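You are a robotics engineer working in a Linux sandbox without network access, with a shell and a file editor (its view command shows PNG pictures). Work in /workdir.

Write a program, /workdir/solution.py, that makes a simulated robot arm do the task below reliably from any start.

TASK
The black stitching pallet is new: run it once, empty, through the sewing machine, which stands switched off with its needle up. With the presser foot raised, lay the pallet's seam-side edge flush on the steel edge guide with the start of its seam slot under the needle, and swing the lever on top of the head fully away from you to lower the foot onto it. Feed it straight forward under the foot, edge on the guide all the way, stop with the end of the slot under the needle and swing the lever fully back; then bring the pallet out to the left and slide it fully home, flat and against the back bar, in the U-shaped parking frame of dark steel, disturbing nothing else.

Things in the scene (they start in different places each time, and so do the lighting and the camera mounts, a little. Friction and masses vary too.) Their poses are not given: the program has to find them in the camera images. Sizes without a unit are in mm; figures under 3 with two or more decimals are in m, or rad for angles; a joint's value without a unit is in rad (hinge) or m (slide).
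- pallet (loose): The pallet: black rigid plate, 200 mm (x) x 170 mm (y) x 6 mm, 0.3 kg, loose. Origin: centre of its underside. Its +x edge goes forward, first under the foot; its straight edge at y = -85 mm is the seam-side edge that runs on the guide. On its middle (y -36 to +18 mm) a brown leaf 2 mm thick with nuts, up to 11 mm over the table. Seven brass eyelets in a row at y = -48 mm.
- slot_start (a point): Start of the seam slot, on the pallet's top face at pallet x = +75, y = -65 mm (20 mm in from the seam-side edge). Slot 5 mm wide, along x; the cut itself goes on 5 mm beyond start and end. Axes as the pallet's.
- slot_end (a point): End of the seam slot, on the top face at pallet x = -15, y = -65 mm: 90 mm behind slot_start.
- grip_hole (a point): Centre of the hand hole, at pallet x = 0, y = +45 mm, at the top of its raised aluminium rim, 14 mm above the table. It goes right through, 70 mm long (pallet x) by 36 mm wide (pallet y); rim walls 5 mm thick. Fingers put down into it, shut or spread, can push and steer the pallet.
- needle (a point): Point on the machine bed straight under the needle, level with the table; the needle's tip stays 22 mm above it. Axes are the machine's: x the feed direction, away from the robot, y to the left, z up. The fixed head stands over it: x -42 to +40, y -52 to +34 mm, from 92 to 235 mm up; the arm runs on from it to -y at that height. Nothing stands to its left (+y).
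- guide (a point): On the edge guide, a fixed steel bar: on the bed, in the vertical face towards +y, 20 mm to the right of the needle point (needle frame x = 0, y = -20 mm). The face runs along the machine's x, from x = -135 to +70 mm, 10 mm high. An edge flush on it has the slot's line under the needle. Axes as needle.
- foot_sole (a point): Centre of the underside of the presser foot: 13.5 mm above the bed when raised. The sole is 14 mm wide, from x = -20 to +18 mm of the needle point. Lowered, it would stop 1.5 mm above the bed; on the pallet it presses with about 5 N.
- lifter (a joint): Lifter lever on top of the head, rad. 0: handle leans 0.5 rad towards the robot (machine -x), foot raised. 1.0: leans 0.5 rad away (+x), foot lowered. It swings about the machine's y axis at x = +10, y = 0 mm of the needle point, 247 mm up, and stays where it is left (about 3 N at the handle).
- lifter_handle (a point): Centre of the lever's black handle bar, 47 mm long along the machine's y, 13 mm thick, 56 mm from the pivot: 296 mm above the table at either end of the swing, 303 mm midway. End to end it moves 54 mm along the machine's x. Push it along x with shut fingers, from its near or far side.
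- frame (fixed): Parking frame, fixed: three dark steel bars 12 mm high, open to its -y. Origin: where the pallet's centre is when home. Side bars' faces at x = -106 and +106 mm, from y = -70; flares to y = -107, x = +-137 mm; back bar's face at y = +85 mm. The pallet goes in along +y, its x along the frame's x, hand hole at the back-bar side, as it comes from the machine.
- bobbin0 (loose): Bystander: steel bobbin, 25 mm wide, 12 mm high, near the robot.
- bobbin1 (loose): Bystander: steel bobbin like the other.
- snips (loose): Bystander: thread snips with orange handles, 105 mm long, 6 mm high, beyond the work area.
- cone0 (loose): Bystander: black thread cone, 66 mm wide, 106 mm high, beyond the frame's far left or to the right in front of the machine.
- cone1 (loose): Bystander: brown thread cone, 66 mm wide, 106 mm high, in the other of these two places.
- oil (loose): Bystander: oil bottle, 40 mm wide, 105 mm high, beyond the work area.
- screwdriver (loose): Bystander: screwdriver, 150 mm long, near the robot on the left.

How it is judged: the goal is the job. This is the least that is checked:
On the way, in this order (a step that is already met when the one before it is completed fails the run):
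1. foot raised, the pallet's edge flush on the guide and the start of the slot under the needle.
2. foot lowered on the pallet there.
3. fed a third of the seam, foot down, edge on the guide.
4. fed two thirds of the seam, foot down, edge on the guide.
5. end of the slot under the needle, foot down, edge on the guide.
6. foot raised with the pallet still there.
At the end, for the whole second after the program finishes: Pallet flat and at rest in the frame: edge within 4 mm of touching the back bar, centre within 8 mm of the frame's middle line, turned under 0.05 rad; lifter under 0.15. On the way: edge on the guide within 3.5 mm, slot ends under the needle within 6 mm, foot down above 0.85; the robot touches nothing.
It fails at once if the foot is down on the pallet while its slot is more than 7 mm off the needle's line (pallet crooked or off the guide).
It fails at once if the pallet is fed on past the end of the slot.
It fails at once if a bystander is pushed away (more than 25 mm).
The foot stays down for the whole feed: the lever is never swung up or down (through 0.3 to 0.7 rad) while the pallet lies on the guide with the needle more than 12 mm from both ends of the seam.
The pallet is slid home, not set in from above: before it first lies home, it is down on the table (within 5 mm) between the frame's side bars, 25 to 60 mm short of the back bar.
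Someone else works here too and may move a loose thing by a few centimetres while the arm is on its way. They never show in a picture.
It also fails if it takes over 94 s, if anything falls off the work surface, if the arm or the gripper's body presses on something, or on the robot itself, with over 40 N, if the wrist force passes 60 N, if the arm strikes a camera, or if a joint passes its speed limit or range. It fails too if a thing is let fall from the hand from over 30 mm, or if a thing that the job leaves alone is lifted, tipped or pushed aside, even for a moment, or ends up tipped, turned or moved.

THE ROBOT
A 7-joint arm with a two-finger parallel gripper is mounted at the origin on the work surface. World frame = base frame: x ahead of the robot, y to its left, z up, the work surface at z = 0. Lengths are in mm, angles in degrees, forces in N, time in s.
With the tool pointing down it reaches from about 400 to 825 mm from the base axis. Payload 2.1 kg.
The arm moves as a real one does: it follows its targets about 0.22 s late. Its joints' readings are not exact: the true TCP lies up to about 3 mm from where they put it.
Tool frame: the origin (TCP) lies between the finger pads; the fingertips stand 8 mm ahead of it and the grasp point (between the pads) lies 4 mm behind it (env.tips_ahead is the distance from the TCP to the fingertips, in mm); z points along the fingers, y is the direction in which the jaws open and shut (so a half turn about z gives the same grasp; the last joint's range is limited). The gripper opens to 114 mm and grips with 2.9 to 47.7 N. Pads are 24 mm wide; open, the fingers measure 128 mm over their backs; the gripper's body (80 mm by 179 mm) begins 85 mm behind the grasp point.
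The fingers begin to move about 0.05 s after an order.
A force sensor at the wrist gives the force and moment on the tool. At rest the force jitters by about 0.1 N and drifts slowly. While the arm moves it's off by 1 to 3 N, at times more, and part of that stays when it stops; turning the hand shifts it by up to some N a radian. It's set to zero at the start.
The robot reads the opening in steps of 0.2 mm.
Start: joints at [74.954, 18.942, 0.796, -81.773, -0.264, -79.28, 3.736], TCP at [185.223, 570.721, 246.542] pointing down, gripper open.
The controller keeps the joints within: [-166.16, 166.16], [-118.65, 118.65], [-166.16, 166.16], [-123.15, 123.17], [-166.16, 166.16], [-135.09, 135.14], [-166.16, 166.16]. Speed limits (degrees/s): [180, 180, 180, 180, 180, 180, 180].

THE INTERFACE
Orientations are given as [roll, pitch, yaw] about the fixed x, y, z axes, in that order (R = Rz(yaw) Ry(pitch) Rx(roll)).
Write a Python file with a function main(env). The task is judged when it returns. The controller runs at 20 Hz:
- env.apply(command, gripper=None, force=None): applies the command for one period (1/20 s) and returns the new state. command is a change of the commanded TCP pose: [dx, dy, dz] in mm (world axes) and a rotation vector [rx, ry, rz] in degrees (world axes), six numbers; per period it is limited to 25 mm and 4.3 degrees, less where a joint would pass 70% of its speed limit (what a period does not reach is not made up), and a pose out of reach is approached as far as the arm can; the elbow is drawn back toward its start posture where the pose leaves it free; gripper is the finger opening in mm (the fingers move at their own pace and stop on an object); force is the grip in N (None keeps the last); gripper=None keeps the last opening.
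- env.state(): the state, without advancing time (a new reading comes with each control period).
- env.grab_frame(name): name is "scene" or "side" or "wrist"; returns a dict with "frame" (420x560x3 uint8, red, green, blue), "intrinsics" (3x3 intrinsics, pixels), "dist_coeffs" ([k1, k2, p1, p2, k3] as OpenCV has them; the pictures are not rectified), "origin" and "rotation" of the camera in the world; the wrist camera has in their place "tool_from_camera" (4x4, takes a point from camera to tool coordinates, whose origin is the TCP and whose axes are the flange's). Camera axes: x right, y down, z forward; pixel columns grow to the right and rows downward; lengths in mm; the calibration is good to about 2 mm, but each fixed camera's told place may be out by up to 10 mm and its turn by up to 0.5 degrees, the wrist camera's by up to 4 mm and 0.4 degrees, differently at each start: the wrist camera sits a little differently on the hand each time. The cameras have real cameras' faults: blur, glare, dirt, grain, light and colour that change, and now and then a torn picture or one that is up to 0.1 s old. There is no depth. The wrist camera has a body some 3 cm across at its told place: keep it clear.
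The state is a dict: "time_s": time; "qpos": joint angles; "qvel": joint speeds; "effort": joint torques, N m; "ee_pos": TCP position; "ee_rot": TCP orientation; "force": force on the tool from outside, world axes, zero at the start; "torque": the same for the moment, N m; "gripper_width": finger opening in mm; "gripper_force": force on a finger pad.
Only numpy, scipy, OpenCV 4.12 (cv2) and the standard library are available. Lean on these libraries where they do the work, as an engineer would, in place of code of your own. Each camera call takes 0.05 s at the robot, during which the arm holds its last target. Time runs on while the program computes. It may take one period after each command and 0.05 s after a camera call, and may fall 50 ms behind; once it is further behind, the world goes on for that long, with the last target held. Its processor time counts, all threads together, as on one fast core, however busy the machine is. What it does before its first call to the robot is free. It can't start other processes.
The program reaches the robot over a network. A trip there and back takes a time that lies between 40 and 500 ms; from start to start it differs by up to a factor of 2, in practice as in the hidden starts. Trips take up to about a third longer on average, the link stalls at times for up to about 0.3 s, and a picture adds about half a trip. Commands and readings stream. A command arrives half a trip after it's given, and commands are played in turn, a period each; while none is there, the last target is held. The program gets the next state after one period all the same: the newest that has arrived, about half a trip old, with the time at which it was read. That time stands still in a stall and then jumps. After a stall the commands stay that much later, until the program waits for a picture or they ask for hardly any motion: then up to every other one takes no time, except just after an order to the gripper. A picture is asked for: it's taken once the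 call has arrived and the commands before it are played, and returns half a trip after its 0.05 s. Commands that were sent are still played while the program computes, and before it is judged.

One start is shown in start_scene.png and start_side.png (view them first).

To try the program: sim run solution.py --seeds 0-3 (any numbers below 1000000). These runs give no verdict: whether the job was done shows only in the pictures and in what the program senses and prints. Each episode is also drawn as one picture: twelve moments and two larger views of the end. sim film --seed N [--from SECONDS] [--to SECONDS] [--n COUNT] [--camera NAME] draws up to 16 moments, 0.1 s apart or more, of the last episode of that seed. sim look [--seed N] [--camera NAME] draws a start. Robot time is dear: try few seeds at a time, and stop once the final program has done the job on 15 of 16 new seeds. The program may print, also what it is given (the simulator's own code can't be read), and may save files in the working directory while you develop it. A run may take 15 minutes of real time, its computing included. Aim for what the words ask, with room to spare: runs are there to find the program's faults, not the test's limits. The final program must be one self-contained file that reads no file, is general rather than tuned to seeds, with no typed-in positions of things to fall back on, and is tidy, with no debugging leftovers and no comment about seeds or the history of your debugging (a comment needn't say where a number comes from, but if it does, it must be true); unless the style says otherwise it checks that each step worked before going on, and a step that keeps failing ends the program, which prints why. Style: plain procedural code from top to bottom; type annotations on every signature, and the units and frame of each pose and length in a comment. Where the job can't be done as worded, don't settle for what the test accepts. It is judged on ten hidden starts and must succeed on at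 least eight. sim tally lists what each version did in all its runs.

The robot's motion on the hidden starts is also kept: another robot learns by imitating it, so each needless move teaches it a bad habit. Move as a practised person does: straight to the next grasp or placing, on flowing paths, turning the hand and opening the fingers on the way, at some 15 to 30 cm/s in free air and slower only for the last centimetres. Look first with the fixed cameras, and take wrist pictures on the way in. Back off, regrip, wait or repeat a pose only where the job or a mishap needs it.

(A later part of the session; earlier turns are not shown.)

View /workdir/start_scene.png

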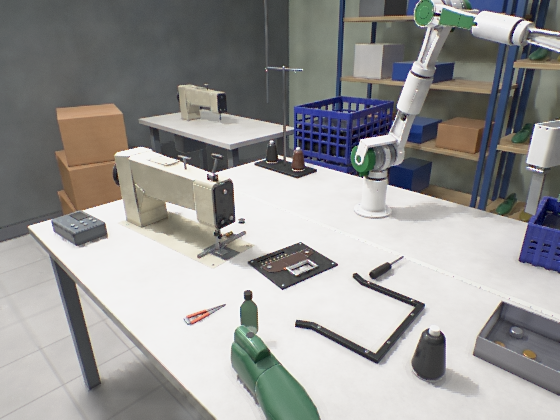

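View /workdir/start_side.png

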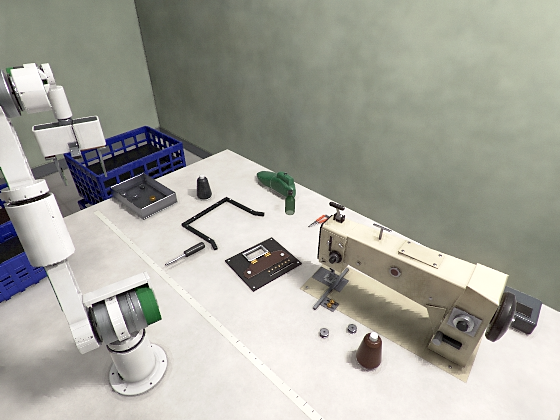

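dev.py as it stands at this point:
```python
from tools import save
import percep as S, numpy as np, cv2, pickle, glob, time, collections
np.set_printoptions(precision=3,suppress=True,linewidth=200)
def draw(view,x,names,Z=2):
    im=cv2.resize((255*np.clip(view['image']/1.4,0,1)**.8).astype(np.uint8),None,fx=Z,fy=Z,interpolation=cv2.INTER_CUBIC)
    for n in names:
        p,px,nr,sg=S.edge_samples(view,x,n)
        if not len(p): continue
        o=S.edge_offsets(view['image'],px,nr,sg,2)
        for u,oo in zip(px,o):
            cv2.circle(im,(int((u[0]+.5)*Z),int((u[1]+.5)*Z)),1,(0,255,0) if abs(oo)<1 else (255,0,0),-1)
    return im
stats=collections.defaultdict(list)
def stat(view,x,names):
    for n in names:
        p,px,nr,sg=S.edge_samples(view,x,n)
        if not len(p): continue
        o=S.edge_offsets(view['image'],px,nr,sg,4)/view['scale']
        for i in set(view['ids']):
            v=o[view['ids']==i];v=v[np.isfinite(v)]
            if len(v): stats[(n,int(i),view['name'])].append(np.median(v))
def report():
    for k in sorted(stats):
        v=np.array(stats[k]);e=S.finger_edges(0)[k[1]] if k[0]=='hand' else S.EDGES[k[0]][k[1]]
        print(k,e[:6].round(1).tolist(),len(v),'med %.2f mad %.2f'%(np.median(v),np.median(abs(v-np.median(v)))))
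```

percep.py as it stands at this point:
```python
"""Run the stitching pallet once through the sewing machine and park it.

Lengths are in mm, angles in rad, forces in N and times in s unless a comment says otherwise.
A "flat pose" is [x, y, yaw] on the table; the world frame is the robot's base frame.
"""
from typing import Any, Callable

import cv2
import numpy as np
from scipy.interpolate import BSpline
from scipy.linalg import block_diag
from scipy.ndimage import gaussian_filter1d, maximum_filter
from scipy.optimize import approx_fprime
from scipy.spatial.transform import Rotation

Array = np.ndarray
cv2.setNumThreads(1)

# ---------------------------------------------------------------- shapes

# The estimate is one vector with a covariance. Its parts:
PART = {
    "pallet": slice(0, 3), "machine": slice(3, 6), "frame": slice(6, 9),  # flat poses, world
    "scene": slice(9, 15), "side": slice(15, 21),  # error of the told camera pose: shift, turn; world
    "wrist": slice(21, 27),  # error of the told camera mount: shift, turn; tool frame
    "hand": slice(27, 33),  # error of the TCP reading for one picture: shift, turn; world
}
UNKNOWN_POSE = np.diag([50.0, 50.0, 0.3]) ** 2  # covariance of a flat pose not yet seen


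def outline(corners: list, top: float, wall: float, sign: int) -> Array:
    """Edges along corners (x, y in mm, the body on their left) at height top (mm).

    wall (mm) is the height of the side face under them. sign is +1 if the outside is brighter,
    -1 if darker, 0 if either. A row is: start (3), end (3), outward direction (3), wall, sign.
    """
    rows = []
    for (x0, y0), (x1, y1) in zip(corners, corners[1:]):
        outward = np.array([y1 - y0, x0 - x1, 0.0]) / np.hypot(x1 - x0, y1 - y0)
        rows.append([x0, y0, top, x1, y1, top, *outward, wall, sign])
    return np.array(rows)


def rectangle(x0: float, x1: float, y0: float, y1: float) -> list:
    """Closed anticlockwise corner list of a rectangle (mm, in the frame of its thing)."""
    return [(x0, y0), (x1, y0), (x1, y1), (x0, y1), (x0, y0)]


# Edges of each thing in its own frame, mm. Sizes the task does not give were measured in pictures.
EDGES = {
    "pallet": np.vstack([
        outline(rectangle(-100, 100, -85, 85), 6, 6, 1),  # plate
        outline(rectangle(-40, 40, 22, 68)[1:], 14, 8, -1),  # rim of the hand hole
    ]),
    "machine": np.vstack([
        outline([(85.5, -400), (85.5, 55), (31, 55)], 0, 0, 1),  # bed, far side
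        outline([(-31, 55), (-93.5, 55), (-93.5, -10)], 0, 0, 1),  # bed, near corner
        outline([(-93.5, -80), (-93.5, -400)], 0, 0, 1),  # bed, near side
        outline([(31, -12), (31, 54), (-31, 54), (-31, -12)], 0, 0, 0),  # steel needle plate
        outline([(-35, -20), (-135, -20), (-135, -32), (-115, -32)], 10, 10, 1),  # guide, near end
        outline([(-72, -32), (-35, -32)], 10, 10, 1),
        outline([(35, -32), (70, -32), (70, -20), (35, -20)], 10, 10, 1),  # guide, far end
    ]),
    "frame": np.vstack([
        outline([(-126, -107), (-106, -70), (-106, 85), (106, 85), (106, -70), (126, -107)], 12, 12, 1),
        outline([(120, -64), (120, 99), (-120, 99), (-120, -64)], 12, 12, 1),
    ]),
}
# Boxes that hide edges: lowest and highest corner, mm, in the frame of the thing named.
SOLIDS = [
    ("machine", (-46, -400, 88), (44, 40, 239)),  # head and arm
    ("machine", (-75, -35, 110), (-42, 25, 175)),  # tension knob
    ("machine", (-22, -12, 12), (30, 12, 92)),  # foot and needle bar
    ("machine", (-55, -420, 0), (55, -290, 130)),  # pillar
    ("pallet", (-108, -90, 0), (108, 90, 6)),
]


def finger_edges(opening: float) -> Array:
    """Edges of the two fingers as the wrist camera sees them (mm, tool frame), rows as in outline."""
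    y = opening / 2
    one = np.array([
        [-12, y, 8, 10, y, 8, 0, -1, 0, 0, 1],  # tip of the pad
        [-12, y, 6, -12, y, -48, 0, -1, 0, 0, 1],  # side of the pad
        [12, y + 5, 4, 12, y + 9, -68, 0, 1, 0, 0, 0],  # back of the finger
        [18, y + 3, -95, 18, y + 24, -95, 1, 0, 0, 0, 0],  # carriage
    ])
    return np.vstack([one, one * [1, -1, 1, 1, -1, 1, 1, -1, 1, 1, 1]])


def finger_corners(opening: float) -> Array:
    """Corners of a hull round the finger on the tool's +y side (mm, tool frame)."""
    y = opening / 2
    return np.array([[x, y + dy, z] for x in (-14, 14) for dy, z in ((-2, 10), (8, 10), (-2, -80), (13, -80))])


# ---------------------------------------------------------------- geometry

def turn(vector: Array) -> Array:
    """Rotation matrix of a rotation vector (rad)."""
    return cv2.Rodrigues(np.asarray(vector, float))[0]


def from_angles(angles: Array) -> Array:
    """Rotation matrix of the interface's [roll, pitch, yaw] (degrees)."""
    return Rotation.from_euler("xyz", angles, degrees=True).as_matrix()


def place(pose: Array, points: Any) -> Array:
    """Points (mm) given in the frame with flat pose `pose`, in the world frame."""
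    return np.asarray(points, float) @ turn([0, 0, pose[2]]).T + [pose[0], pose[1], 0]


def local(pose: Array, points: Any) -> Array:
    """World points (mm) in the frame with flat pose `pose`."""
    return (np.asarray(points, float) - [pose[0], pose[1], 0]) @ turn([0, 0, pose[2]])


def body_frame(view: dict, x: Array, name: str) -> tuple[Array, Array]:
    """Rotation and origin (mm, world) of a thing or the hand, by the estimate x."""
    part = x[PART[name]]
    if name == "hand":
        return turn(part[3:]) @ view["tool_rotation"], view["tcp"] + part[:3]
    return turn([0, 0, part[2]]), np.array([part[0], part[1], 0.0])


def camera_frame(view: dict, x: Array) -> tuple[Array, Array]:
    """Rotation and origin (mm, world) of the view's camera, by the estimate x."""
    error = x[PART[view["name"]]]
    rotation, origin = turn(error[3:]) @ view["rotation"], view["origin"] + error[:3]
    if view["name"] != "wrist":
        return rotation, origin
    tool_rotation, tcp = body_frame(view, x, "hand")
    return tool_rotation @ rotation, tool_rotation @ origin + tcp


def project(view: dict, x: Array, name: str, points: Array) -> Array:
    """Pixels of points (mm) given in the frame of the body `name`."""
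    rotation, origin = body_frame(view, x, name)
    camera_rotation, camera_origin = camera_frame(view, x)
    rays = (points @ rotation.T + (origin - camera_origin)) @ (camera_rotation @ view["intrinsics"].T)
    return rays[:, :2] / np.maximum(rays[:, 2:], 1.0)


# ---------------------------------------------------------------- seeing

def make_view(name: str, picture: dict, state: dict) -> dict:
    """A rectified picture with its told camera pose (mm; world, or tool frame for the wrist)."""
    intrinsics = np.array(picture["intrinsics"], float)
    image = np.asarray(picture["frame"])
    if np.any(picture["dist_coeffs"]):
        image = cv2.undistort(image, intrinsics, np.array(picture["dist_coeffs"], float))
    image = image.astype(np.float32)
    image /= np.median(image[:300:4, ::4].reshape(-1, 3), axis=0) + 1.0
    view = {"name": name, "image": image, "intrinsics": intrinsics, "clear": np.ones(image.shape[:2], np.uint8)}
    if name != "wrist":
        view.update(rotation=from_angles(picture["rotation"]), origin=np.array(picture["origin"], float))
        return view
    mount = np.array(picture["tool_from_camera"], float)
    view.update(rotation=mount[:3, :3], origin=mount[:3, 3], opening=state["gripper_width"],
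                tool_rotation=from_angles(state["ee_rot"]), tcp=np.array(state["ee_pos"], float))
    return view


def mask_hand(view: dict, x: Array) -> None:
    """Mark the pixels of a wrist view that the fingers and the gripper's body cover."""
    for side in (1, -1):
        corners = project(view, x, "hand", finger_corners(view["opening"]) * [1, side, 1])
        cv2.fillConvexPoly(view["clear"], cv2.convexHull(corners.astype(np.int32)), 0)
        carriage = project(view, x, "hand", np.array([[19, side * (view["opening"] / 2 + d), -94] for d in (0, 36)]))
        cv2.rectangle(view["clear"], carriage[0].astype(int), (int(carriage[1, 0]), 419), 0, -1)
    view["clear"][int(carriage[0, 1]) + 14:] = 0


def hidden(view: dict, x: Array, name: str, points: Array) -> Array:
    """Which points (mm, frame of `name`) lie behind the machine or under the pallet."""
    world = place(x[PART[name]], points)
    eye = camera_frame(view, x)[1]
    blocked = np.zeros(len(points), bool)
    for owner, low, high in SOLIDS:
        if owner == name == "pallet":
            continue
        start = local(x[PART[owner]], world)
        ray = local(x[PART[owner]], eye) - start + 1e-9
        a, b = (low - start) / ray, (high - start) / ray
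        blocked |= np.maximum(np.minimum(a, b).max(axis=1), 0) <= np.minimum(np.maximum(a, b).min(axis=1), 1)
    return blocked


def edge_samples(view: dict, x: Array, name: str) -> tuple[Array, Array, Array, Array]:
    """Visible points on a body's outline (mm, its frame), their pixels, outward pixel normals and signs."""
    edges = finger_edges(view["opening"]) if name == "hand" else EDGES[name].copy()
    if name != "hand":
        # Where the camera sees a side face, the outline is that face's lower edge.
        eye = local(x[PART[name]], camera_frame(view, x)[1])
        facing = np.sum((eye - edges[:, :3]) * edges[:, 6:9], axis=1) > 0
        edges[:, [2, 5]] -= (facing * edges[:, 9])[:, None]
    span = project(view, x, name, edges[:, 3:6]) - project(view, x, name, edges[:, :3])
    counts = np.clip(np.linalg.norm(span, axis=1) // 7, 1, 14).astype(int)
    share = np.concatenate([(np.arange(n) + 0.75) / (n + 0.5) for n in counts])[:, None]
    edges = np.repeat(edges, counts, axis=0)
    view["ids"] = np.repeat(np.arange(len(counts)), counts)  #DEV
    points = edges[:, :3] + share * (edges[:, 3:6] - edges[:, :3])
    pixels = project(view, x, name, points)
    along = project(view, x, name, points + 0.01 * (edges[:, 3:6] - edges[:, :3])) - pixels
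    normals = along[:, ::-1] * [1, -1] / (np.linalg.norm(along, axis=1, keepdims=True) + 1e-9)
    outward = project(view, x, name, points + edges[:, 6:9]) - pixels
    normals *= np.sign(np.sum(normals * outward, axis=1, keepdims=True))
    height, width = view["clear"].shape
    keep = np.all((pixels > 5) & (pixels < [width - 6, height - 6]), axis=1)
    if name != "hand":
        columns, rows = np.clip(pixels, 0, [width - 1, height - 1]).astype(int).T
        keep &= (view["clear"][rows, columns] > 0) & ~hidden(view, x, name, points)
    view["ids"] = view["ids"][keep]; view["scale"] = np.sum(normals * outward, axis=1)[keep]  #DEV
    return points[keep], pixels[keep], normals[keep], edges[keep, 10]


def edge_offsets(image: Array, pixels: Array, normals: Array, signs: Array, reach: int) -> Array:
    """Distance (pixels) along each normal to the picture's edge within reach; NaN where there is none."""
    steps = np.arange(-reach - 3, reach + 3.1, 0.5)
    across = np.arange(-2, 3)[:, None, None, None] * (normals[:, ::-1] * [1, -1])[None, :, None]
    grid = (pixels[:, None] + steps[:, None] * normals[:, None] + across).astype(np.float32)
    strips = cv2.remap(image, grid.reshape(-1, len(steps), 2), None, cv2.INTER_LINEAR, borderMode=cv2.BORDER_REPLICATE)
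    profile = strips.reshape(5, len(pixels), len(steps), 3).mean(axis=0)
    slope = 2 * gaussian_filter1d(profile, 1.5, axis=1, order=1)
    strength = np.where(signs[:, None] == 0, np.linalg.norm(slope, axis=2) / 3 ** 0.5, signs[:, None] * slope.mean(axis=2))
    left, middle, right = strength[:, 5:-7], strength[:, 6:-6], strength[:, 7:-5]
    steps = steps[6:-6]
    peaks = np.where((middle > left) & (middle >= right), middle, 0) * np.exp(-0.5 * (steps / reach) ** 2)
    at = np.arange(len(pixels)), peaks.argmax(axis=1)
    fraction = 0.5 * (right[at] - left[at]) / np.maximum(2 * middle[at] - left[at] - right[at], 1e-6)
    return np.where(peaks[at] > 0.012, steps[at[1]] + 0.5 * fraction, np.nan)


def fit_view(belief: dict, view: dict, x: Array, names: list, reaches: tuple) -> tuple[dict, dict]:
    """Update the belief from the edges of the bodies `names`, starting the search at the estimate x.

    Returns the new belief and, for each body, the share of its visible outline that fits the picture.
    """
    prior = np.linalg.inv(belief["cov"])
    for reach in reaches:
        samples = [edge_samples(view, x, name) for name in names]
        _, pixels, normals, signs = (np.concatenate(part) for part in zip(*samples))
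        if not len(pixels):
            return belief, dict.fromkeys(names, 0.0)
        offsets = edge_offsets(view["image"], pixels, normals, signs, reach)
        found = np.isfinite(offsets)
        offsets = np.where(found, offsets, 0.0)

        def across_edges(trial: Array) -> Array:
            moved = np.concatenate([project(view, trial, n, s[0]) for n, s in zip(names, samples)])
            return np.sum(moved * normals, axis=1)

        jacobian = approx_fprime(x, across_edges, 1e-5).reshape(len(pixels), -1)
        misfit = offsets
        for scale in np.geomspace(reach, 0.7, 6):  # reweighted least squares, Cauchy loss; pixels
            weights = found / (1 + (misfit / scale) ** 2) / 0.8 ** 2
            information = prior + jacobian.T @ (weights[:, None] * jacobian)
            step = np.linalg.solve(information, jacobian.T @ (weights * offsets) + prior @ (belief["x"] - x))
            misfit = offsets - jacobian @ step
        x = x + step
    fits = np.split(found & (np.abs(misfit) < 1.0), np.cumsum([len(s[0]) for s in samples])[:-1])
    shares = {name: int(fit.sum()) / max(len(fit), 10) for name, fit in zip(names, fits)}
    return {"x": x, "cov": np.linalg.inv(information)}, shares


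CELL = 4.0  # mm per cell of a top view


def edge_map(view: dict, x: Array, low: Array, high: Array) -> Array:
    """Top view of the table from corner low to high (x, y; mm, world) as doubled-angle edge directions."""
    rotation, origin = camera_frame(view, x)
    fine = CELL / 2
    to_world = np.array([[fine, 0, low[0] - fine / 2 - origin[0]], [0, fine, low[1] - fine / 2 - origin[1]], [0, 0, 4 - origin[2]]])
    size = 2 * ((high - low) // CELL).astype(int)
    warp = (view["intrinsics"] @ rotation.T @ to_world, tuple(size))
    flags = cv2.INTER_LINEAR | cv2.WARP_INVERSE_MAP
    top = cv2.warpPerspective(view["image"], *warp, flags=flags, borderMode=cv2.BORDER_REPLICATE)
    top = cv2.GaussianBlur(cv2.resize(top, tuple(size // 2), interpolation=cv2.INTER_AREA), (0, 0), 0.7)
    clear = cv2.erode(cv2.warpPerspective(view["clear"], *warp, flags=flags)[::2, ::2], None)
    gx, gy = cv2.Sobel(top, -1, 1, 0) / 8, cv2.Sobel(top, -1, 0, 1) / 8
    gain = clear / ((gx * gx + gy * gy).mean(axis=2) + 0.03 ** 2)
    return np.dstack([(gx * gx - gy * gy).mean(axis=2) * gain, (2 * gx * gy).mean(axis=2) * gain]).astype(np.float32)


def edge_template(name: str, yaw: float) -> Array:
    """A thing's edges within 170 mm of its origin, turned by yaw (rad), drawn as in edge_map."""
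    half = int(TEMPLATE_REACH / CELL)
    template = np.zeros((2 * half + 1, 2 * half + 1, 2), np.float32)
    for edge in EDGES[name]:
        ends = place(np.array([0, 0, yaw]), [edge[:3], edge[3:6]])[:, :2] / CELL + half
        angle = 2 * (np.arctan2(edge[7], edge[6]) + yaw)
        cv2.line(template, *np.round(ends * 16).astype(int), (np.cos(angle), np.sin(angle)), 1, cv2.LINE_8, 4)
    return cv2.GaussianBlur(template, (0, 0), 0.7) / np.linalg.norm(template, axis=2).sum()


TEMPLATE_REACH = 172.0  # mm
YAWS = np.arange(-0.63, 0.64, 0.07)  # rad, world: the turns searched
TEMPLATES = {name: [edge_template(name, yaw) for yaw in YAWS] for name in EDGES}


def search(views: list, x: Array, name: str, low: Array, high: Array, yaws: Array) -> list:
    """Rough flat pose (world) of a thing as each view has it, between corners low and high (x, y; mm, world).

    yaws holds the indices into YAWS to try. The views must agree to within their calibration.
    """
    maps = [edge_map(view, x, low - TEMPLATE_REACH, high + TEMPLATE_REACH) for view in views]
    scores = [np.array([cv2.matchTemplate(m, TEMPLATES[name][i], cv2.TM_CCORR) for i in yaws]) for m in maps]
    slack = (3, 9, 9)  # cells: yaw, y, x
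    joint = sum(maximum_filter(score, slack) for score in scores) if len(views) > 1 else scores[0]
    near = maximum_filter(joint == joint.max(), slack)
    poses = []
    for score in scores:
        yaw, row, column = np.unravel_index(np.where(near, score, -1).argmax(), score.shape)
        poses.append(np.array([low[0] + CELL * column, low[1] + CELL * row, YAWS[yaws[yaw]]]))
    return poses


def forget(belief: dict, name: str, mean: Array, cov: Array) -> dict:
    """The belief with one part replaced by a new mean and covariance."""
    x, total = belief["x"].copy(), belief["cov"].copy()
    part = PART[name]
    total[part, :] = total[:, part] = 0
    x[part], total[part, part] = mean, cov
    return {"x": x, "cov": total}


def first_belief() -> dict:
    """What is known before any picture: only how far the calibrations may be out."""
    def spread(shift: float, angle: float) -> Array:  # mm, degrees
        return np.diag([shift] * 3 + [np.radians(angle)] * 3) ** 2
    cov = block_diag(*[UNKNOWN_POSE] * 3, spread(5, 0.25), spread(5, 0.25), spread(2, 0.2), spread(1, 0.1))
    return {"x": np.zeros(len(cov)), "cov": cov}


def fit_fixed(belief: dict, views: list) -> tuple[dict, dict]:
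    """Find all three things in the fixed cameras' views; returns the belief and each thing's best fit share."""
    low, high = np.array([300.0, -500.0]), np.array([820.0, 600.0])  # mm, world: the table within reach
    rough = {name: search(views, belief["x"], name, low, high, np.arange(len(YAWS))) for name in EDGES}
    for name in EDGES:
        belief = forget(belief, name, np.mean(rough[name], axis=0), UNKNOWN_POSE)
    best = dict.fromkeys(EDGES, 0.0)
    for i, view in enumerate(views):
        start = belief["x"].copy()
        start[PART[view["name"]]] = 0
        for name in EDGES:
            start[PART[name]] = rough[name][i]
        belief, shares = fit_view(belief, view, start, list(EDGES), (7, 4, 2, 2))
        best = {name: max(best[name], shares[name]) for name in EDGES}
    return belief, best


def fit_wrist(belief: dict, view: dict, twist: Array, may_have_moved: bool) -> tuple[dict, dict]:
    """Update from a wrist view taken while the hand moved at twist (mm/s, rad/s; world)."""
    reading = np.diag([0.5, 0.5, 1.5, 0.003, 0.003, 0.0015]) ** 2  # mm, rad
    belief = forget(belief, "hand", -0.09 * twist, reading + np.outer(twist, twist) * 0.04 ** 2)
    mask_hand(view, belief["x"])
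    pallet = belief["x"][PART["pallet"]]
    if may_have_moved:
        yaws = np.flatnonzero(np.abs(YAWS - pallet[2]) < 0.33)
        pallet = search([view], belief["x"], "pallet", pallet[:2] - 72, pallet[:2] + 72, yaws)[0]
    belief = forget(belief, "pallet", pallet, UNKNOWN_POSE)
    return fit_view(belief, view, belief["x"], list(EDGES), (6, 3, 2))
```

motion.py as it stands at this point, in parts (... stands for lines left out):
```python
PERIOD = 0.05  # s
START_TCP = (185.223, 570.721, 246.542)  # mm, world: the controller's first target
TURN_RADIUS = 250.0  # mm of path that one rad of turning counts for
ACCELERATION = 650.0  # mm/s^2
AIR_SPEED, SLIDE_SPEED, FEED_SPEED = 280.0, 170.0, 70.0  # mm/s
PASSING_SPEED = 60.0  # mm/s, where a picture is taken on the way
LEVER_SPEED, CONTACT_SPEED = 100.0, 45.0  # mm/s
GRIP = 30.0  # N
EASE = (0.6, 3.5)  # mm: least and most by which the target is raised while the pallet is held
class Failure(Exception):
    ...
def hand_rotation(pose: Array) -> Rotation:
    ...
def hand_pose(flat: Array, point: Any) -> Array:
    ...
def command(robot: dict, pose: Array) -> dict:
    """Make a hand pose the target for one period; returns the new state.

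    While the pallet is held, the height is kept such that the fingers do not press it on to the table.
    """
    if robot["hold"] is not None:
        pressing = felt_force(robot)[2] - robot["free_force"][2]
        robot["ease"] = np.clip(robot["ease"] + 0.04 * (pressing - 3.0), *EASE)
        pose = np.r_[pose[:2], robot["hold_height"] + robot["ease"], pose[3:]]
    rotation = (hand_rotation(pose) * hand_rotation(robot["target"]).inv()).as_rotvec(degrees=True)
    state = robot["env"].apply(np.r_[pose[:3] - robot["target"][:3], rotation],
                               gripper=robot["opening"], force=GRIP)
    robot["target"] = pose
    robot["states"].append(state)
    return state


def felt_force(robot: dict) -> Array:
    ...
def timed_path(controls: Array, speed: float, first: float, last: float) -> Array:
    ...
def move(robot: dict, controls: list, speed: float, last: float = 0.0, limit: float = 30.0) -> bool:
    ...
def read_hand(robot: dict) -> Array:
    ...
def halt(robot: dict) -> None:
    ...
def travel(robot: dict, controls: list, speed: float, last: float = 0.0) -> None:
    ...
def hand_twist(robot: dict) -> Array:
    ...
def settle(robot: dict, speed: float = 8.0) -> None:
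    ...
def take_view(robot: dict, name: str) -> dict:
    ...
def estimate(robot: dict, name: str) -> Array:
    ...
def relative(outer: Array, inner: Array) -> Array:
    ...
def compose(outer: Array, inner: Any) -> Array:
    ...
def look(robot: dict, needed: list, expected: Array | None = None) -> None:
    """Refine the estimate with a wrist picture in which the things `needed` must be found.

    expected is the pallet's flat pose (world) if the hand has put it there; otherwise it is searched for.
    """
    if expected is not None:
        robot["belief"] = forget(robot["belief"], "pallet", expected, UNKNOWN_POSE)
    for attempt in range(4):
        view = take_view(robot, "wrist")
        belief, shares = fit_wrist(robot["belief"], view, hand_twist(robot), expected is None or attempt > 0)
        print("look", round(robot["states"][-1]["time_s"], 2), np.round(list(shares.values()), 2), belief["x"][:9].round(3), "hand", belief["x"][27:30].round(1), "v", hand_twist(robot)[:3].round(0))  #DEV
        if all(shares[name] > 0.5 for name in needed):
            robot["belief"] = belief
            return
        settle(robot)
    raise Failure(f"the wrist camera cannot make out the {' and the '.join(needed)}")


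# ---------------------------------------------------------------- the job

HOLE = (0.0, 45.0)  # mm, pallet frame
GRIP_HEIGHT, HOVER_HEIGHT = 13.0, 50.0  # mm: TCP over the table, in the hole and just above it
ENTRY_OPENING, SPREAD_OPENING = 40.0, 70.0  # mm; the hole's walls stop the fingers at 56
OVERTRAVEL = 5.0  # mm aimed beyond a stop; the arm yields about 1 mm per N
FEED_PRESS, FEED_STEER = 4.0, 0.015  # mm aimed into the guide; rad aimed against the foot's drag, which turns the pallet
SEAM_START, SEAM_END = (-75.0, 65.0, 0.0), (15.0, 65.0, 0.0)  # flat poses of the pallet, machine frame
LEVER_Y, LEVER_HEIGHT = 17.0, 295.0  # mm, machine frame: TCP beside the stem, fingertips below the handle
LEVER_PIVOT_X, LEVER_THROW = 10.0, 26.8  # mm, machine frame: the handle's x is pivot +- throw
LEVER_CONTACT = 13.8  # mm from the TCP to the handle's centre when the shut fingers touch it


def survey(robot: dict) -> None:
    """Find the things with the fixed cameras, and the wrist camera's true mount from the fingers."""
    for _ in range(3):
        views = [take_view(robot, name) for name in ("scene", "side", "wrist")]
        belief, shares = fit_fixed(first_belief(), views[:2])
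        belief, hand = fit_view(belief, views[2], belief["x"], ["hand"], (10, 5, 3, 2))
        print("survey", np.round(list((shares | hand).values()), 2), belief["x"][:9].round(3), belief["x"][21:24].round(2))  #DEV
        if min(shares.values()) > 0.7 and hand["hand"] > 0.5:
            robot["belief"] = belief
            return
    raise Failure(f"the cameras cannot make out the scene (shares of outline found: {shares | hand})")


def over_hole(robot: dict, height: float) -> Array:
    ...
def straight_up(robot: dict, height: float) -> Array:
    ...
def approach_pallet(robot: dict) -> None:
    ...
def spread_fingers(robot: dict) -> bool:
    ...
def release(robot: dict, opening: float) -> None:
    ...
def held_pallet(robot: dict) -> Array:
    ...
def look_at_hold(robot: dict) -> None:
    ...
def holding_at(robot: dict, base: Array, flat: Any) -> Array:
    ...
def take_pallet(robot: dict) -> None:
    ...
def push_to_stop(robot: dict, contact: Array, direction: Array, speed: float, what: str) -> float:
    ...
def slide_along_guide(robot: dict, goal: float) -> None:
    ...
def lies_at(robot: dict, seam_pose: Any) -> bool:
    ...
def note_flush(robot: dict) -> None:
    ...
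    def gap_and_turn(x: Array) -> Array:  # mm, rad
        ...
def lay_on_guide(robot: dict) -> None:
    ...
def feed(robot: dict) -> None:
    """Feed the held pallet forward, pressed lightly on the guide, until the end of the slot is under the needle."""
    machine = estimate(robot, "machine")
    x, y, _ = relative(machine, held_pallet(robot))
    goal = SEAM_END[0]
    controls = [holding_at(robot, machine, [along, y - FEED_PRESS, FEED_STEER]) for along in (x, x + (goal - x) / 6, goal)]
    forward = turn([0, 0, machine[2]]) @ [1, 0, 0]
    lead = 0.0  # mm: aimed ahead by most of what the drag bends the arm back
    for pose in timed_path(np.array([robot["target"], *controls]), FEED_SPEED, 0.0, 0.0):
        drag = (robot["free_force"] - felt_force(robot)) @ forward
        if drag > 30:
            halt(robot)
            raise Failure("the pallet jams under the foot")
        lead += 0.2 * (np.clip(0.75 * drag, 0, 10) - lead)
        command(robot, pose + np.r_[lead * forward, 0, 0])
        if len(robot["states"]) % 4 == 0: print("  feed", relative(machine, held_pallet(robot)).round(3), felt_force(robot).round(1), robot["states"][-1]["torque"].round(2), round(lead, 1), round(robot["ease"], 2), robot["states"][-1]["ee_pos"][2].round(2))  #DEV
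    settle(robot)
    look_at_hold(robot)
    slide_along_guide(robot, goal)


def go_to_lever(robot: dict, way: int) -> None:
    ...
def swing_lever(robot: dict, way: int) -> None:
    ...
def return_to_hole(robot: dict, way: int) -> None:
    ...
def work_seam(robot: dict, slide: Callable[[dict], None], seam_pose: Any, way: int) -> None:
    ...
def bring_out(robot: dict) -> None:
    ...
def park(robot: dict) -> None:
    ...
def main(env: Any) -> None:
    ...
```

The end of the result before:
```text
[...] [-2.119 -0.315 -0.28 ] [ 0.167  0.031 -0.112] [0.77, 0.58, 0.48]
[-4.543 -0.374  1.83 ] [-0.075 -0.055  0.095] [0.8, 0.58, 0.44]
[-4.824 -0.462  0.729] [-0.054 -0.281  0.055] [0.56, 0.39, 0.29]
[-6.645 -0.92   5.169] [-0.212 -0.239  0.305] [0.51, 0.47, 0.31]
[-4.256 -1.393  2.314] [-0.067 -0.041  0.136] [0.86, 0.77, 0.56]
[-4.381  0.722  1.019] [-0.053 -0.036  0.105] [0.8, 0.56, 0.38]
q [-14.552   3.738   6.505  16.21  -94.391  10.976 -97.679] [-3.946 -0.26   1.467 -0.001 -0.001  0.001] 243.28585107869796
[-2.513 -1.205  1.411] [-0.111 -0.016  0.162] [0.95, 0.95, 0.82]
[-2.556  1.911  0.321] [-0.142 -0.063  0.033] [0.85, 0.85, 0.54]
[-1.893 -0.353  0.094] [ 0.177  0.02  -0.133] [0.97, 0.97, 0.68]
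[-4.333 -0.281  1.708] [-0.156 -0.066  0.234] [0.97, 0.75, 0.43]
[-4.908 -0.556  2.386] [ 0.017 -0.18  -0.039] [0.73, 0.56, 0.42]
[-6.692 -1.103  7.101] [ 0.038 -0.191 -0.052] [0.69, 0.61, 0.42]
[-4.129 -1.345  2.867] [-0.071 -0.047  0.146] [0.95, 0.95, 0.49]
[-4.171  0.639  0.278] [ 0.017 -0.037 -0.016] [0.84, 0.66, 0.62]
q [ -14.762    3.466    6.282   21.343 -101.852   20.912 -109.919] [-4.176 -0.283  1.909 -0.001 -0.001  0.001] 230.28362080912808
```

```bash
cd /workdir; cat > t4.py <<'E'
from dev import *
from scipy.optimize import least_squares
def mk(q):
    def fe(opening):
        y=opening/2
        one=np.array([
        [-12,y,8,10,y,8,0,-1,0,0,1],
        [-12,y,6,-12,y,-48,0,-1,0,0,1],
        [q[0],y+q[1],4,q[0],y+q[2],-68,0,1,0,0,0],
        [q[3],y+3,q[4],q[3],y+24,q[4],1,0,0,0,0],
        [q[5],0,q[6],q[5],y/5,q[6],1,0,0,0,0]])
        return np.vstack([one, one * [1, -1, 1, 1, -1, 1, 1, -1, 1, 1, 1]])
    return fe
q=np.array([12,4.5,8.5,18,-95,32,-121.])
W=[]
for p in sorted(glob.glob('data/p0*')):
    d=pickle.load(open(p,'rb'));W.append([S.make_view('wrist',d['wrist'],d['s'])])
for k,p in ((0,'r_12217_7284'),(2,'r_12397_7378'),(4,'r_12374_7472')):
    W[k]+=[S.make_view(n,f,s) for n,f,s,i in pickle.load(open('data/%s.pkl'%p,'rb'))['pics'][3:5]]
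for k,p in ((0,'p2_3528'),(3,'p2_3529')):
    W[k]+=[S.make_view('wrist',f,s) for f,s in pickle.load(open('data/%s.pkl'%p,'rb'))['pics'][:4]]
for it in range(3):
    S.finger_edges=mk(q);obs=[];X=[];ims=[]
    for k,ws in enumerate(W):
        c=[];w=ws[0]
        for dx in (-4,-2,0,2):
          for dz in (-4,-2,0,2):
            b=S.first_belief();x=b['x'].copy();x[21]=dx;x[23]=dz
            c.append(S.fit_view(b,w,x,['hand'],(4,3,2)))
        b,sh=max(c,key=lambda r:r[1]['hand']);print(b['x'][21:24],np.degrees(b['x'][24:27]),[round(r[1]['hand'],2) for r in c])
        ims.append(draw(w,b['x'],['hand'],3)[630:1000,60:1600])
        for w in ws:
          p,px,nr,sg=S.edge_samples(w,b['x'],'hand');o=S.edge_offsets(w['image'],px,nr,sg,4);ok=np.isfinite(o)
          E=S.finger_edges(w['opening'])[w['ids']];t=np.linalg.norm(p-E[:,:3],axis=1)/np.linalg.norm(E[:,3:6]-E[:,:3],axis=1)
          obs.append((k,w,w['ids'][ok],t[ok],nr[ok],(px+nr*o[:,None])[ok]))
        X.append(b['x'][21:27])
    def res(v):
        r=[(v[7:].reshape(-1,6)/[2,2,2,.003,.003,.003]).ravel()]
        for k,w,i,t,nr,u in obs:
            E=mk(v[:7])(w['opening'])[i];x=np.zeros(33);x[21:27]=v[7+6*k:13+6*k]
            r.append(np.arcsinh(((S.project(w,x,'hand',E[:,:3]+t[:,None]*(E[:,3:6]-E[:,:3]))-u)*nr).sum(1)/.5))
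        return np.concatenate(r)
    s=least_squares(res,np.r_[q,np.ravel(X)],x_scale='jac');q=s.x[:7];print('q',q,s.x[7:].reshape(-1,6).mean(0),s.cost)
save('o.png',np.vstack(ims[3:7]))
E
python3 t4.py
```

```text
[-1.261 -1.112  1.135] [-0.082  0.069  0.105] [0.45, 0.48, 0.48, 0.79, 0.44, 0.44, 0.79, 0.79, 0.48, 0.79, 0.79, 0.62, 0.79, 0.79, 0.62, 0.57]
[-0.843  2.081  0.121] [-0.142 -0.13   0.075] [0.44, 0.44, 0.48, 0.43, 0.46, 0.54, 0.74, 0.74, 0.56, 0.74, 0.74, 0.57, 0.65, 0.65, 0.5, 0.52]
[-0.199 -0.237 -0.149] [ 0.165 -0.08  -0.15 ] [0.45, 0.41, 0.48, 0.54, 0.46, 0.52, 0.88, 0.88, 0.52, 0.86, 0.86, 0.86, 0.88, 0.88, 0.58, 0.56]
[-3.087 -0.35   1.177] [-0.121  0.149  0.247] [0.4, 0.38, 0.82, 0.81, 0.46, 0.75, 0.81, 0.81, 0.81, 0.81, 0.62, 0.58, 0.57, 0.49, 0.4, 0.43]
[-3.601 -0.395 -1.625] [ 0.058 -0.172 -0.211] [0.65, 0.79, 0.75, 0.62, 0.79, 0.68, 0.62, 0.59, 0.43, 0.33, 0.44, 0.45, 0.43, 0.44, 0.4, 0.4]
[-4.847 -0.674 -0.86 ] [-0.071 -0.325  0.213] [0.61, 0.64, 0.59, 0.56, 0.38, 0.44, 0.52, 0.52, 0.52, 0.59, 0.61, 0.32, 0.61, 0.59, 0.37, 0.43]
[-2.349 -1.324  2.461] [-0.049 -0.148  0.117] [0.54, 0.54, 0.59, 0.59, 0.54, 0.58, 0.57, 0.78, 0.55, 0.78, 0.76, 0.6, 0.59, 0.56, 0.52, 0.59]
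[-2.537  0.892  0.817] [-0.121 -0.144  0.181] [0.43, 0.46, 0.81, 0.79, 0.59, 0.81, 0.79, 0.53, 0.81, 0.82, 0.51, 0.5, 0.73, 0.43, 0.49, 0.46]
q [  11.653    6.834   10.143   21.944  -98.011   26.09  -111.804] [-1.282 -0.207  0.995 -0.001 -0.001  0.002] 534.4413166212333
[ 0.058 -1.112  1.895] [-0.109  0.018  0.166] [0.42, 0.45, 0.58, 0.48, 0.55, 0.58, 0.56, 0.91, 0.58, 0.58, 0.94, 0.92, 0.58, 0.92, 0.92, 0.72]
[0.231 2.194 0.995] [-0.125 -0.136  0.065] [0.46, 0.38, 0.44, 0.35, 0.56, 0.56, 0.62, 0.8, 0.54, 0.67, 0.8, 0.82, 0.57, 0.7, 0.69, 0.67]
[ 0.94  -0.269  0.617] [ 0.185 -0.041 -0.154] [0.29, 0.29, 0.51, 0.64, 0.54, 0.56, 0.64, 0.97, 0.49, 0.64, 0.98, 0.98, 0.7, 0.98, 0.98, 0.66]
[-1.63  -0.208  2.509] [-0.133 -0.122  0.218] [0.47, 0.49, 0.56, 0.55, 0.49, 0.5, 0.91, 0.91, 0.5, 0.91, 0.91, 0.91, 0.91, 0.91, 0.69, 0.63]
[-2.493 -0.171 -1.87 ] [-0.138 -0.098  0.199] [0.57, 0.94, 0.94, 0.92, 0.94, 0.94, 0.7, 0.61, 0.94, 0.55, 0.61, 0.57, 0.48, 0.48, 0.52, 0.46]
[-4.009 -0.979 -0.722] [ 0.064 -0.173 -0.07 ] [0.56, 0.73, 0.73, 0.53, 0.73, 0.67, 0.55, 0.59, 0.46, 0.51, 0.48, 0.52, 0.48, 0.61, 0.61, 0.36]
[-1.365 -1.316  3.449] [-0.084 -0.109  0.147] [0.57, 0.63, 0.64, 0.66, 0.63, 0.59, 0.66, 0.88, 0.64, 0.67, 0.91, 0.91, 0.33, 0.88, 0.41, 0.52]
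[-1.442  0.747  1.33 ] [-0.039 -0.102  0.043] [0.85, 0.52, 0.56, 0.86, 0.56, 0.56, 0.85, 0.85, 0.86, 0.85, 0.85, 0.61, 0.67, 0.67, 0.35, 0.51]
q [  11.453    7.147   10.269   22.183  -98.33    26.022 -111.724] [-1.307 -0.272  1.005 -0.001 -0.001  0.001] 528.4804879317929
[ 0.033 -1.134  1.911] [-0.118  0.027  0.169] [0.25, 0.56, 0.58, 0.58, 0.56, 0.59, 0.59, 0.91, 0.59, 0.61, 0.92, 0.92, 0.61, 0.92, 0.92, 0.75]
[0.214 2.17  1.004] [-0.128 -0.128  0.059] [0.43, 0.41, 0.34, 0.33, 0.41, 0.56, 0.67, 0.82, 0.57, 0.67, 0.82, 0.82, 0.6, 0.67, 0.69, 0.65]
[ 0.906 -0.264  0.647] [ 0.182 -0.033 -0.151] [0.27, 0.29, 0.43, 0.64, 0.53, 0.41, 0.59, 0.97, 0.56, 0.61, 0.95, 0.95, 0.72, 0.95, 0.95, 0.62]
[-1.658 -0.23   2.53 ] [-0.139 -0.115  0.215] [0.56, 0.51, 0.52, 0.53, 0.56, 0.53, 0.89, 0.92, 0.55, 0.92, 0.92, 0.92, 0.92, 0.92, 0.72, 0.53]
[-2.519 -0.211 -1.858] [-0.129 -0.095  0.168] [0.57, 0.92, 0.92, 0.69, 0.92, 0.92, 0.67, 0.59, 0.92, 0.61, 0.61, 0.56, 0.48, 0.43, 0.5, 0.45]
[-4.048 -1.004 -0.662] [ 0.062 -0.176 -0.091] [0.56, 0.75, 0.75, 0.56, 0.75, 0.69, 0.58, 0.68, 0.48, 0.47, 0.61, 0.61, 0.48, 0.62, 0.62, 0.36]
[-1.389 -1.328  3.471] [-0.086 -0.105  0.144] [0.53, 0.65, 0.6, 0.66, 0.57, 0.61, 0.66, 0.91, 0.64, 0.66, 0.91, 0.91, 0.33, 0.47, 0.91, 0.56]
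[-1.49   0.751  1.367] [-0.04  -0.089  0.044] [0.56, 0.56, 0.56, 0.86, 0.59, 0.56, 0.85, 0.85, 0.73, 0.85, 0.85, 0.64, 0.67, 0.67, 0.39, 0.54]
q [  11.434    7.172   10.276   22.694  -99.045   26.525 -112.341] [-1.302 -0.289  1.004 -0.001 -0.001  0.001] 534.316664312253
```

```bash
cd /workdir; python3 - <<'E'
def rep(a,b):
    global s
    assert s.count(a)==1,a
    s=s.replace(a,b)
s=open('percep.py').read()
rep('''        [12, y + 5, 4, 12, y + 9, -68, 0, 1, 0, 0, 0],  # back of the finger
        [18, y + 3, -95, 18, y + 24, -95, 1, 0, 0, 0, 0],  # carriage
''','''        [11.5, y + 7.2, 4, 11.5, y + 10.3, -68, 0, 1, 0, 0, 0],  # back of the finger
        [22.3, y + 3, -98.5, 22.3, y + 24, -98.5, 1, 0, 0, 0, 0],  # carriage
        [26.1, 0, -111.8, 26.1, y / 5, -111.8, 1, 0, 0, 0, 0],  # gripper's body
''')
rep("((-2, 10), (8, 10), (-2, -80), (13, -80))","((-2, 10), (10, 10), (-2, -80), (14, -80))")
rep('''np.array([[19, side * (view["opening"] / 2 + d), -94] for d in (0, 36)])''','''np.array([[23.5, side * (view["opening"] / 2 + d), -98] for d in (0, 36)])''')
rep('''    view["clear"][int(carriage[0, 1]) + 14:] = 0''','''    body = project(view, x, "hand", np.array([[27.5, 0, -111.5]]))
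    view["clear"][int(body[0, 1]):] = 0''')
rep('''(108, 90, 6)),
''','''(108, 90, 6)),
    ("frame", (-120, -70, 0), (-96, 99, 7)),  # the bars, against which the pallet's edges are lost
    ("frame", (96, -70, 0), (120, 99, 7)),
    ("frame", (-120, 77, 0), (120, 99, 7)),
''')
rep('owner == name == "pallet"','owner == name != "machine"')
rep("lie behind the machine or under the pallet","lie behind the machine or another thing")
rep('''def fit_wrist(''','''def fit_mount(belief: dict, view: dict) -> tuple[dict, float]:
    """Find how the wrist camera sits on the hand from the fingers in its view; returns the belief and the fit share.

    The carriages' and the body's edges are easily taken for each other, so several starts are tried.
    """
    fits = []
    for shift in np.arange(-4.0, 4.1):  # mm along the tool's x and z
        start = belief["x"].copy()
        start[PART["wrist"]] = [shift, 0, shift, 0, 0, 0]
        fits.append(fit_view(belief, view, start, ["hand"], (5, 3, 2)))
    belief, shares = max(fits, key=lambda fit: fit[1]["hand"])
    return belief, shares["hand"]


def fit_wrist(''')
open('percep.py','w').write(s)
s=open('motion.py').read()
rep('''belief, hand = fit_view(belief, views[2], belief["x"], ["hand"], (10, 5, 3, 2))''','''belief, shares["hand"] = fit_mount(belief, views[2])''')
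rep("list((shares | hand).values())","list(shares.values())")
rep('''min(shares.values()) > 0.7 and hand["hand"] > 0.5''','''min(shares.values()) > 0.6''')
rep("{shares | hand}","{shares}")
rep("expected is None or attempt > 0","expected is None or attempt % 2 == 1")
rep("np.clip(0.75 * drag, 0, 10)","np.clip(3 + 0.75 * drag, 0, 12)")
rep("4.0, 0.015","5.0, 0.02")
rep("0.04 * (pressing","0.06 * (pressing")
open('motion.py','w').write(s)
E
cat percep.py motion.py wrap.py > devrun.py; sim run devrun.py --seeds 4,5
```

```text
seed 4: ran (32.75 s, 0.75 s of it while the program computed)
  peaks (forces smoothed over 0.04 s; joint_speed as a share of its limit): {'wrist_N': 18.81, 'joint_speed': 0.22}
  printed:
    survey [0.97 1.   1.   0.92] [ 507.349   30.049   -0.205  623.665 -175.161   -0.132  558.729  340.973   -0.003] [-2.48 -0.21 -1.89]
    look 4.22 [0.82 0.94 0.7 ] [ 511.812   26.81    -0.204  628.563 -179.721   -0.132  564.216  336.487   -0.   ] hand [-0.2 15.   9.2] v [  1. -90. -46.]
    look 5.31 [0.79 0.   0.7 ] [ 512.499   29.119   -0.205  628.23  -178.086   -0.132  564.034  338.477   -0.   ] hand [ 2.4 -0.3 10.1] v [ -25.    2. -113.]
    spread 6.36 56.278999999999996 [-0.1 -0.1  0.7] [521.25  73.27  13.22]
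    look 6.55 [0.77 0.   0.7 ] [ 512.074   28.419   -0.204  627.764 -177.169   -0.132  563.474  339.537    0.001] hand [ 0.4 -0.2  1.8] v [-0.  0. -0.]
    hold [-0.1103 45.7944 -0.0022] in machine [-141.737  188.576   -0.072]
    push the edge guide 8.2 0.38 [-0.6  2.   1.6] [ 0.62 -0.11  0.  ]
    look 8.34 [0.8 0.1 0. ] [ 561.086 -102.759   -0.131  627.942 -176.23    -0.131  563.478  340.016    0.002] hand [-0.  -0.1  2.1] v [ 0. -0. -0.]
    hold [ 0.379  45.3992  0.001 ] in machine [-75.873  64.118  -0.001]
    flush [-0.8817 -0.0005] [ 561.167 -102.723   -0.131  627.92  -176.829   -0.13   563.455  339.618    0.001]
    along 8.34 [-75.902  64.748  -0.001] [-1.4  3.4  2.6]
    look 11.08 [0.9 0.5 0. ] [ 563.077 -104.342   -0.133  627.508 -176.975   -0.131  563.351  339.532    0.001] hand [-0.   0.3 -0.6] v [ 2. -2.  0.]
    OFF [ 1.654 -1.381 -0.003]
    push the lever's end 12.28 0.45 [-5.9  0.8 -2.5] [ 0.2   1.56 -0.01]
    look 14.18 [0.8 0.7 0. ] [ 561.749 -103.094   -0.131  627.469 -176.708   -0.13   563.325  339.663    0.001] hand [ 1.3  0.4 11.9] v [ -14.   -6. -129.]
    spread 15.22 56.278999999999996 [ 0.4 -0.3  0.2] [567.91 -58.49  13.3 ]
    look 15.42 [0.84 0.   0.  ] [ 561.619 -102.652   -0.132  627.42  -176.757   -0.13   563.34   339.602    0.001] hand [0.  0.  2.1] v [-0. -0. -0.]
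    hold [ 0.4379 44.6006 -0.0007] in machine [-74.872  64.927  -0.001]
      feed [-74.871  64.924  -0.001] [ 1.  -0.4  0.8] [0.01 0.08 0.  ] 0.9 0.6 13.29
      feed [-74.826  64.913  -0.   ] [0.6 0.  1.8] [ 0.11 -0.11 -0.39] 1.8 0.6 13.27
      feed [-72.351  64.622   0.011] [-10.7   5.3  12. ] [ 1.05  1.33 -0.38] 4.5 1.19 13.66
      feed [-57.183  64.272   0.014] [-10.7   5.1  10.5] [ 0.89  1.14 -0.39] 8.9 3.43 13.68
      feed [-39.605  64.083   0.015] [-7.5  3.9  4.1] [ 0.72  0.79 -0.37] 9.9 3.5 13.73
      feed [-24.112  64.      0.015] [-6.4  3.8  2.2] [ 0.68  0.66 -0.41] 9.2 3.47 13.72
      feed [-10.503  63.94    0.015] [-5.6  3.3  1.3] [ 0.62  0.6  -0.42] 8.5 3.23 13.68
      feed [ 2.525 63.872  0.015] [-6.1  3.6  2.1] [ 0.61  0.63 -0.44] 8.2 2.95 13.63
    look 17.51 [0.87 0.   0.  ] [ 650.233 -114.682   -0.134  627.413 -176.815   -0.13   563.354  339.53     0.001] hand [-0.2  0.   2.3] v [ 2. -0.  0.]
    hold [ 0.515  43.9061  0.018 ] in machine [14.549 64.572 -0.004]
    along 17.51 [14.549 64.572 -0.004] [-6.7  3.6  3.2]
    look 20.25 [0.87 0.2  0.  ] [ 650.75  -116.582   -0.135  627.215 -176.8     -0.131  563.328  339.524    0.001] hand [0.1 0.8 0.8] v [ 0. -9.  0.]
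    OFF [ 0.488 -2.229 -0.005]
    push the lever's end 21.45 -0.57 [ 7.4 -0.6 -3.3] [-0.18 -1.89  0.04]
    look 23.24 [0.92 0.   0.  ] [ 650.721 -114.817   -0.134  627.22  -176.796   -0.131  563.327  339.53     0.001] hand [ 0.5  0.9 11.8] v [  -5.  -10. -126.]
    spread 24.29 56.278999999999996 [ 0.  -0.1  0.2] [656.79 -70.39  13.34]
    look 24.48 [0.89 0.   0.  ] [ 650.389 -114.656   -0.134  627.173 -176.836   -0.131  563.34   339.481    0.001] hand [ 0.  -0.   2.1] v [-0.  0.  0.]
    hold [ 0.4125 44.7336 -0.0013] in machine [14.911 64.676 -0.004]
    push the frame's back bar 28.13 0.06 [-0.2 -1.  -2.1] [-0.23 -0.02 -0.14]
    look 29.82 [0.82 0.   0.7 ] [ 565.514  338.623   -0.002  627.291 -176.435   -0.132  563.635  342.256    0.003] hand [ 0.3 -0.7  1. ] v [-2.  0.  9.]
    HOME [ 1.868 -3.638 -0.005]
    look 29.96 [0.47 0.   0.62] [ 554.776  357.225    0.002  627.303 -176.424   -0.132  563.64   342.378    0.003] hand [ 0.  -0.1  1. ] v [-1.  0.  3.]
    look 30.36 [0.47 0.   0.58] [ 554.826  357.19     0.003  627.298 -176.421   -0.132  563.598  342.384    0.004] hand [ 0.  -0.1  1.3] v [0. 0. 1.]
    look 30.75 [0.47 0.   0.6 ] [ 555.283  357.194    0.002  627.313 -176.429   -0.132  563.627  342.367    0.003] hand [ 0.  -0.1  1.3] v [0. 0. 1.]
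    look 31.14 [0.47 0.   0.62] [ 555.03   357.198    0.002  627.313 -176.429   -0.132  563.644  342.37     0.003] hand [-0.  -0.1  1.2] v [0. 0. 1.]
    Stopped: the wrist camera cannot make out the pallet.
    /workdir/data/r_12374_7472.pkl
seed 5: ran (31.42 s, 0.83 s of it while the program computed)
  peaks (forces smoothed over 0.04 s; joint_speed as a share of its limit): {'wrist_N': 20.74, 'joint_speed': 0.36}
  printed:
    survey [0.97 0.97 1.   0.75] [ 481.901   45.922    0.222  619.102 -177.508   -0.087  533.676  353.028    0.132] [-4.   -1.   -0.74]
    look 3.98 [0.94 0.96 0.5 ] [ 482.033   48.286    0.226  620.82  -174.222   -0.085  537.192  355.075    0.135] hand [-0.4  7.9  4.9] v [  4. -94. -48.]
    look 5.14 [1.   0.   0.71] [ 483.456   47.202    0.223  621.213 -178.332   -0.082  535.107  347.787    0.144] hand [ 1.7 -0.5 10.2] v [ -20.    8. -113.]
    spread 6.19 56.278999999999996 [-1.3 -0.5  1.8] [473.1   90.95  13.28]
    look 6.36 [1.  0.  0.5] [ 482.835   46.882    0.223  621.029 -178.184   -0.082  534.826  347.83     0.144] hand [ 0.1 -0.   1.7] v [ 0. -0.  0.]
    hold [ 0.2261 45.1251 -0.0014] in machine [-156.163  212.991    0.305]
    push the edge guide 8.31 -1.7 [-2.8  4.6  2.5] [ 1.13  0.09 -0.01]
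    look 8.43 [0.91 0.   0.  ] [ 551.227 -105.513   -0.079  620.989 -178.29    -0.082  534.793  347.737    0.144] hand [-0.1  0.   1.6] v [ 1. -0.  0.]
    hold [ 0.4512 45.1073 -0.0032] in machine [-75.486  66.821   0.003]
    flush [1.8208 0.0032] [ 551.174 -105.654   -0.08   621.261 -176.641   -0.08   534.698  348.238    0.145]
    along 8.43 [-75.501  65.296   0.001] [-3.7  5.6  3.7]
    look 11.08 [0.96 0.4  0.  ] [ 553.442 -105.573   -0.08   621.039 -176.766   -0.08   534.731  348.299    0.145] hand [-0.1  0.7 -0.4] v [ 1. -6.  1.]
    OFF [ 1.909  0.54  -0.   ]
    push the lever's end 12.23 -1.49 [-8.   0.4 -1.6] [ 0.26  2.   -0.01]
    look 14.1 [0.94 0.5  0.  ] [ 553.004 -105.493   -0.08   620.69  -176.691   -0.08   534.695  348.33     0.145] hand [ 1.4  0.5 10.9] v [ -15.   -6. -127.]
    spread 15.15 56.278999999999996 [-0.5 -0.2  0.5] [556.91 -60.67  13.31]
    look 15.32 [0.91 0.   0.  ] [ 553.014 -105.538   -0.08   620.643 -176.726   -0.08   534.662  348.262    0.145] hand [0.  0.  1.8] v [-0. -0. -0.]
    hold [ 0.3051 45.0456 -0.0027] in machine [-73.124  65.531   0.001]
      feed [-73.119  65.528   0.001] [ 0.4 -0.3  0.9] [-0.01  0.11 -0.01] 1.0 0.6 13.3
      feed [-73.071  65.46    0.002] [-0.9  1.2  2.4] [ 0.59 -0.32 -0.36] 2.0 0.6 13.27
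      feed [-69.642  65.404   0.01 ] [-12.5   5.6  13.6] [ 1.15  1.54 -0.4 ] 5.3 1.43 13.64
      feed [-53.229  65.014   0.014] [-11.4   5.1  10.9] [ 0.96  1.32 -0.34] 9.3 3.5 13.67
      feed [-35.656  64.73    0.016] [-7.8  3.8  4.2] [ 0.79  0.94 -0.32] 9.9 3.5 13.7
      feed [-20.479  64.656   0.016] [-7.1  3.7  2.8] [ 0.74  0.84 -0.34] 9.1 3.49 13.68
      feed [-7.001 64.622  0.015] [-6.9  3.9  2.2] [ 0.72  0.82 -0.37] 8.6 3.4 13.65
    look 17.28 [0.89 0.   0.  ] [ 639.705 -112.932   -0.084  620.598 -176.763   -0.08   534.627  348.192    0.145] hand [-0.3  0.   2.1] v [ 3. -0.  0.]
    hold [ 0.7308 44.4994  0.0137] in machine [13.92  65.158 -0.003]
    along 17.28 [13.92  65.158 -0.003] [-7.3  3.6  3.1]
    look 19.95 [1. 0. 0.] [ 640.139 -113.262   -0.086  620.513 -176.797   -0.081  534.688  348.249    0.144] hand [-0.1  0.9 -0.8] v [ 1. -8.  0.]
    OFF [-0.56  -0.089 -0.005]
    push the lever's end 21.15 1.16 [ 5.5  0.1 -1.9] [ 0.02 -1.45  0.04]
    look 22.92 [0.96 0.   0.  ] [ 640.107 -112.648   -0.083  620.484 -176.769   -0.081  534.689  348.268    0.144] hand [ 0.3  0.9 10.7] v [  -4.  -10. -125.]
    spread 23.97 56.278999999999996 [-0.3 -0.4  0.4] [644.11 -67.99  13.32]
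    look 24.13 [0.84 0.   0.  ] [ 639.992 -112.908   -0.083  620.446 -176.811   -0.081  534.658  348.199    0.144] hand [0.  0.  2.1] v [-0. -0. -0.]
    hold [ 0.4011 45.086  -0.0017] in machine [14.328 65.271 -0.002]
    push the frame's back bar 27.93 4.01 [-0.4 -0.6 -3.1] [ 0.   -0.02 -0.01]
    push the frame's back bar 28.38 4.61 [ 0.5 -1.9 -3.2] [-0.19 -0.2  -0.15]
    look 30.05 [1.   0.   0.69] [ 535.184  352.239    0.129  620.751 -176.467   -0.08   534.905  351.257    0.144] hand [ 0.7 -0.9  2.1] v [-3.  1.  9.]
    HOME [ 0.416  0.932 -0.015]
    The pallet has been run through the machine and is parked.
    /workdir/data/r_12299_7188.pkl
seed 4 drawn, picture: /workdir/pics/film_19_4.png
seed 5 drawn, picture: /workdir/pics/film_19_5.png
2 run
```

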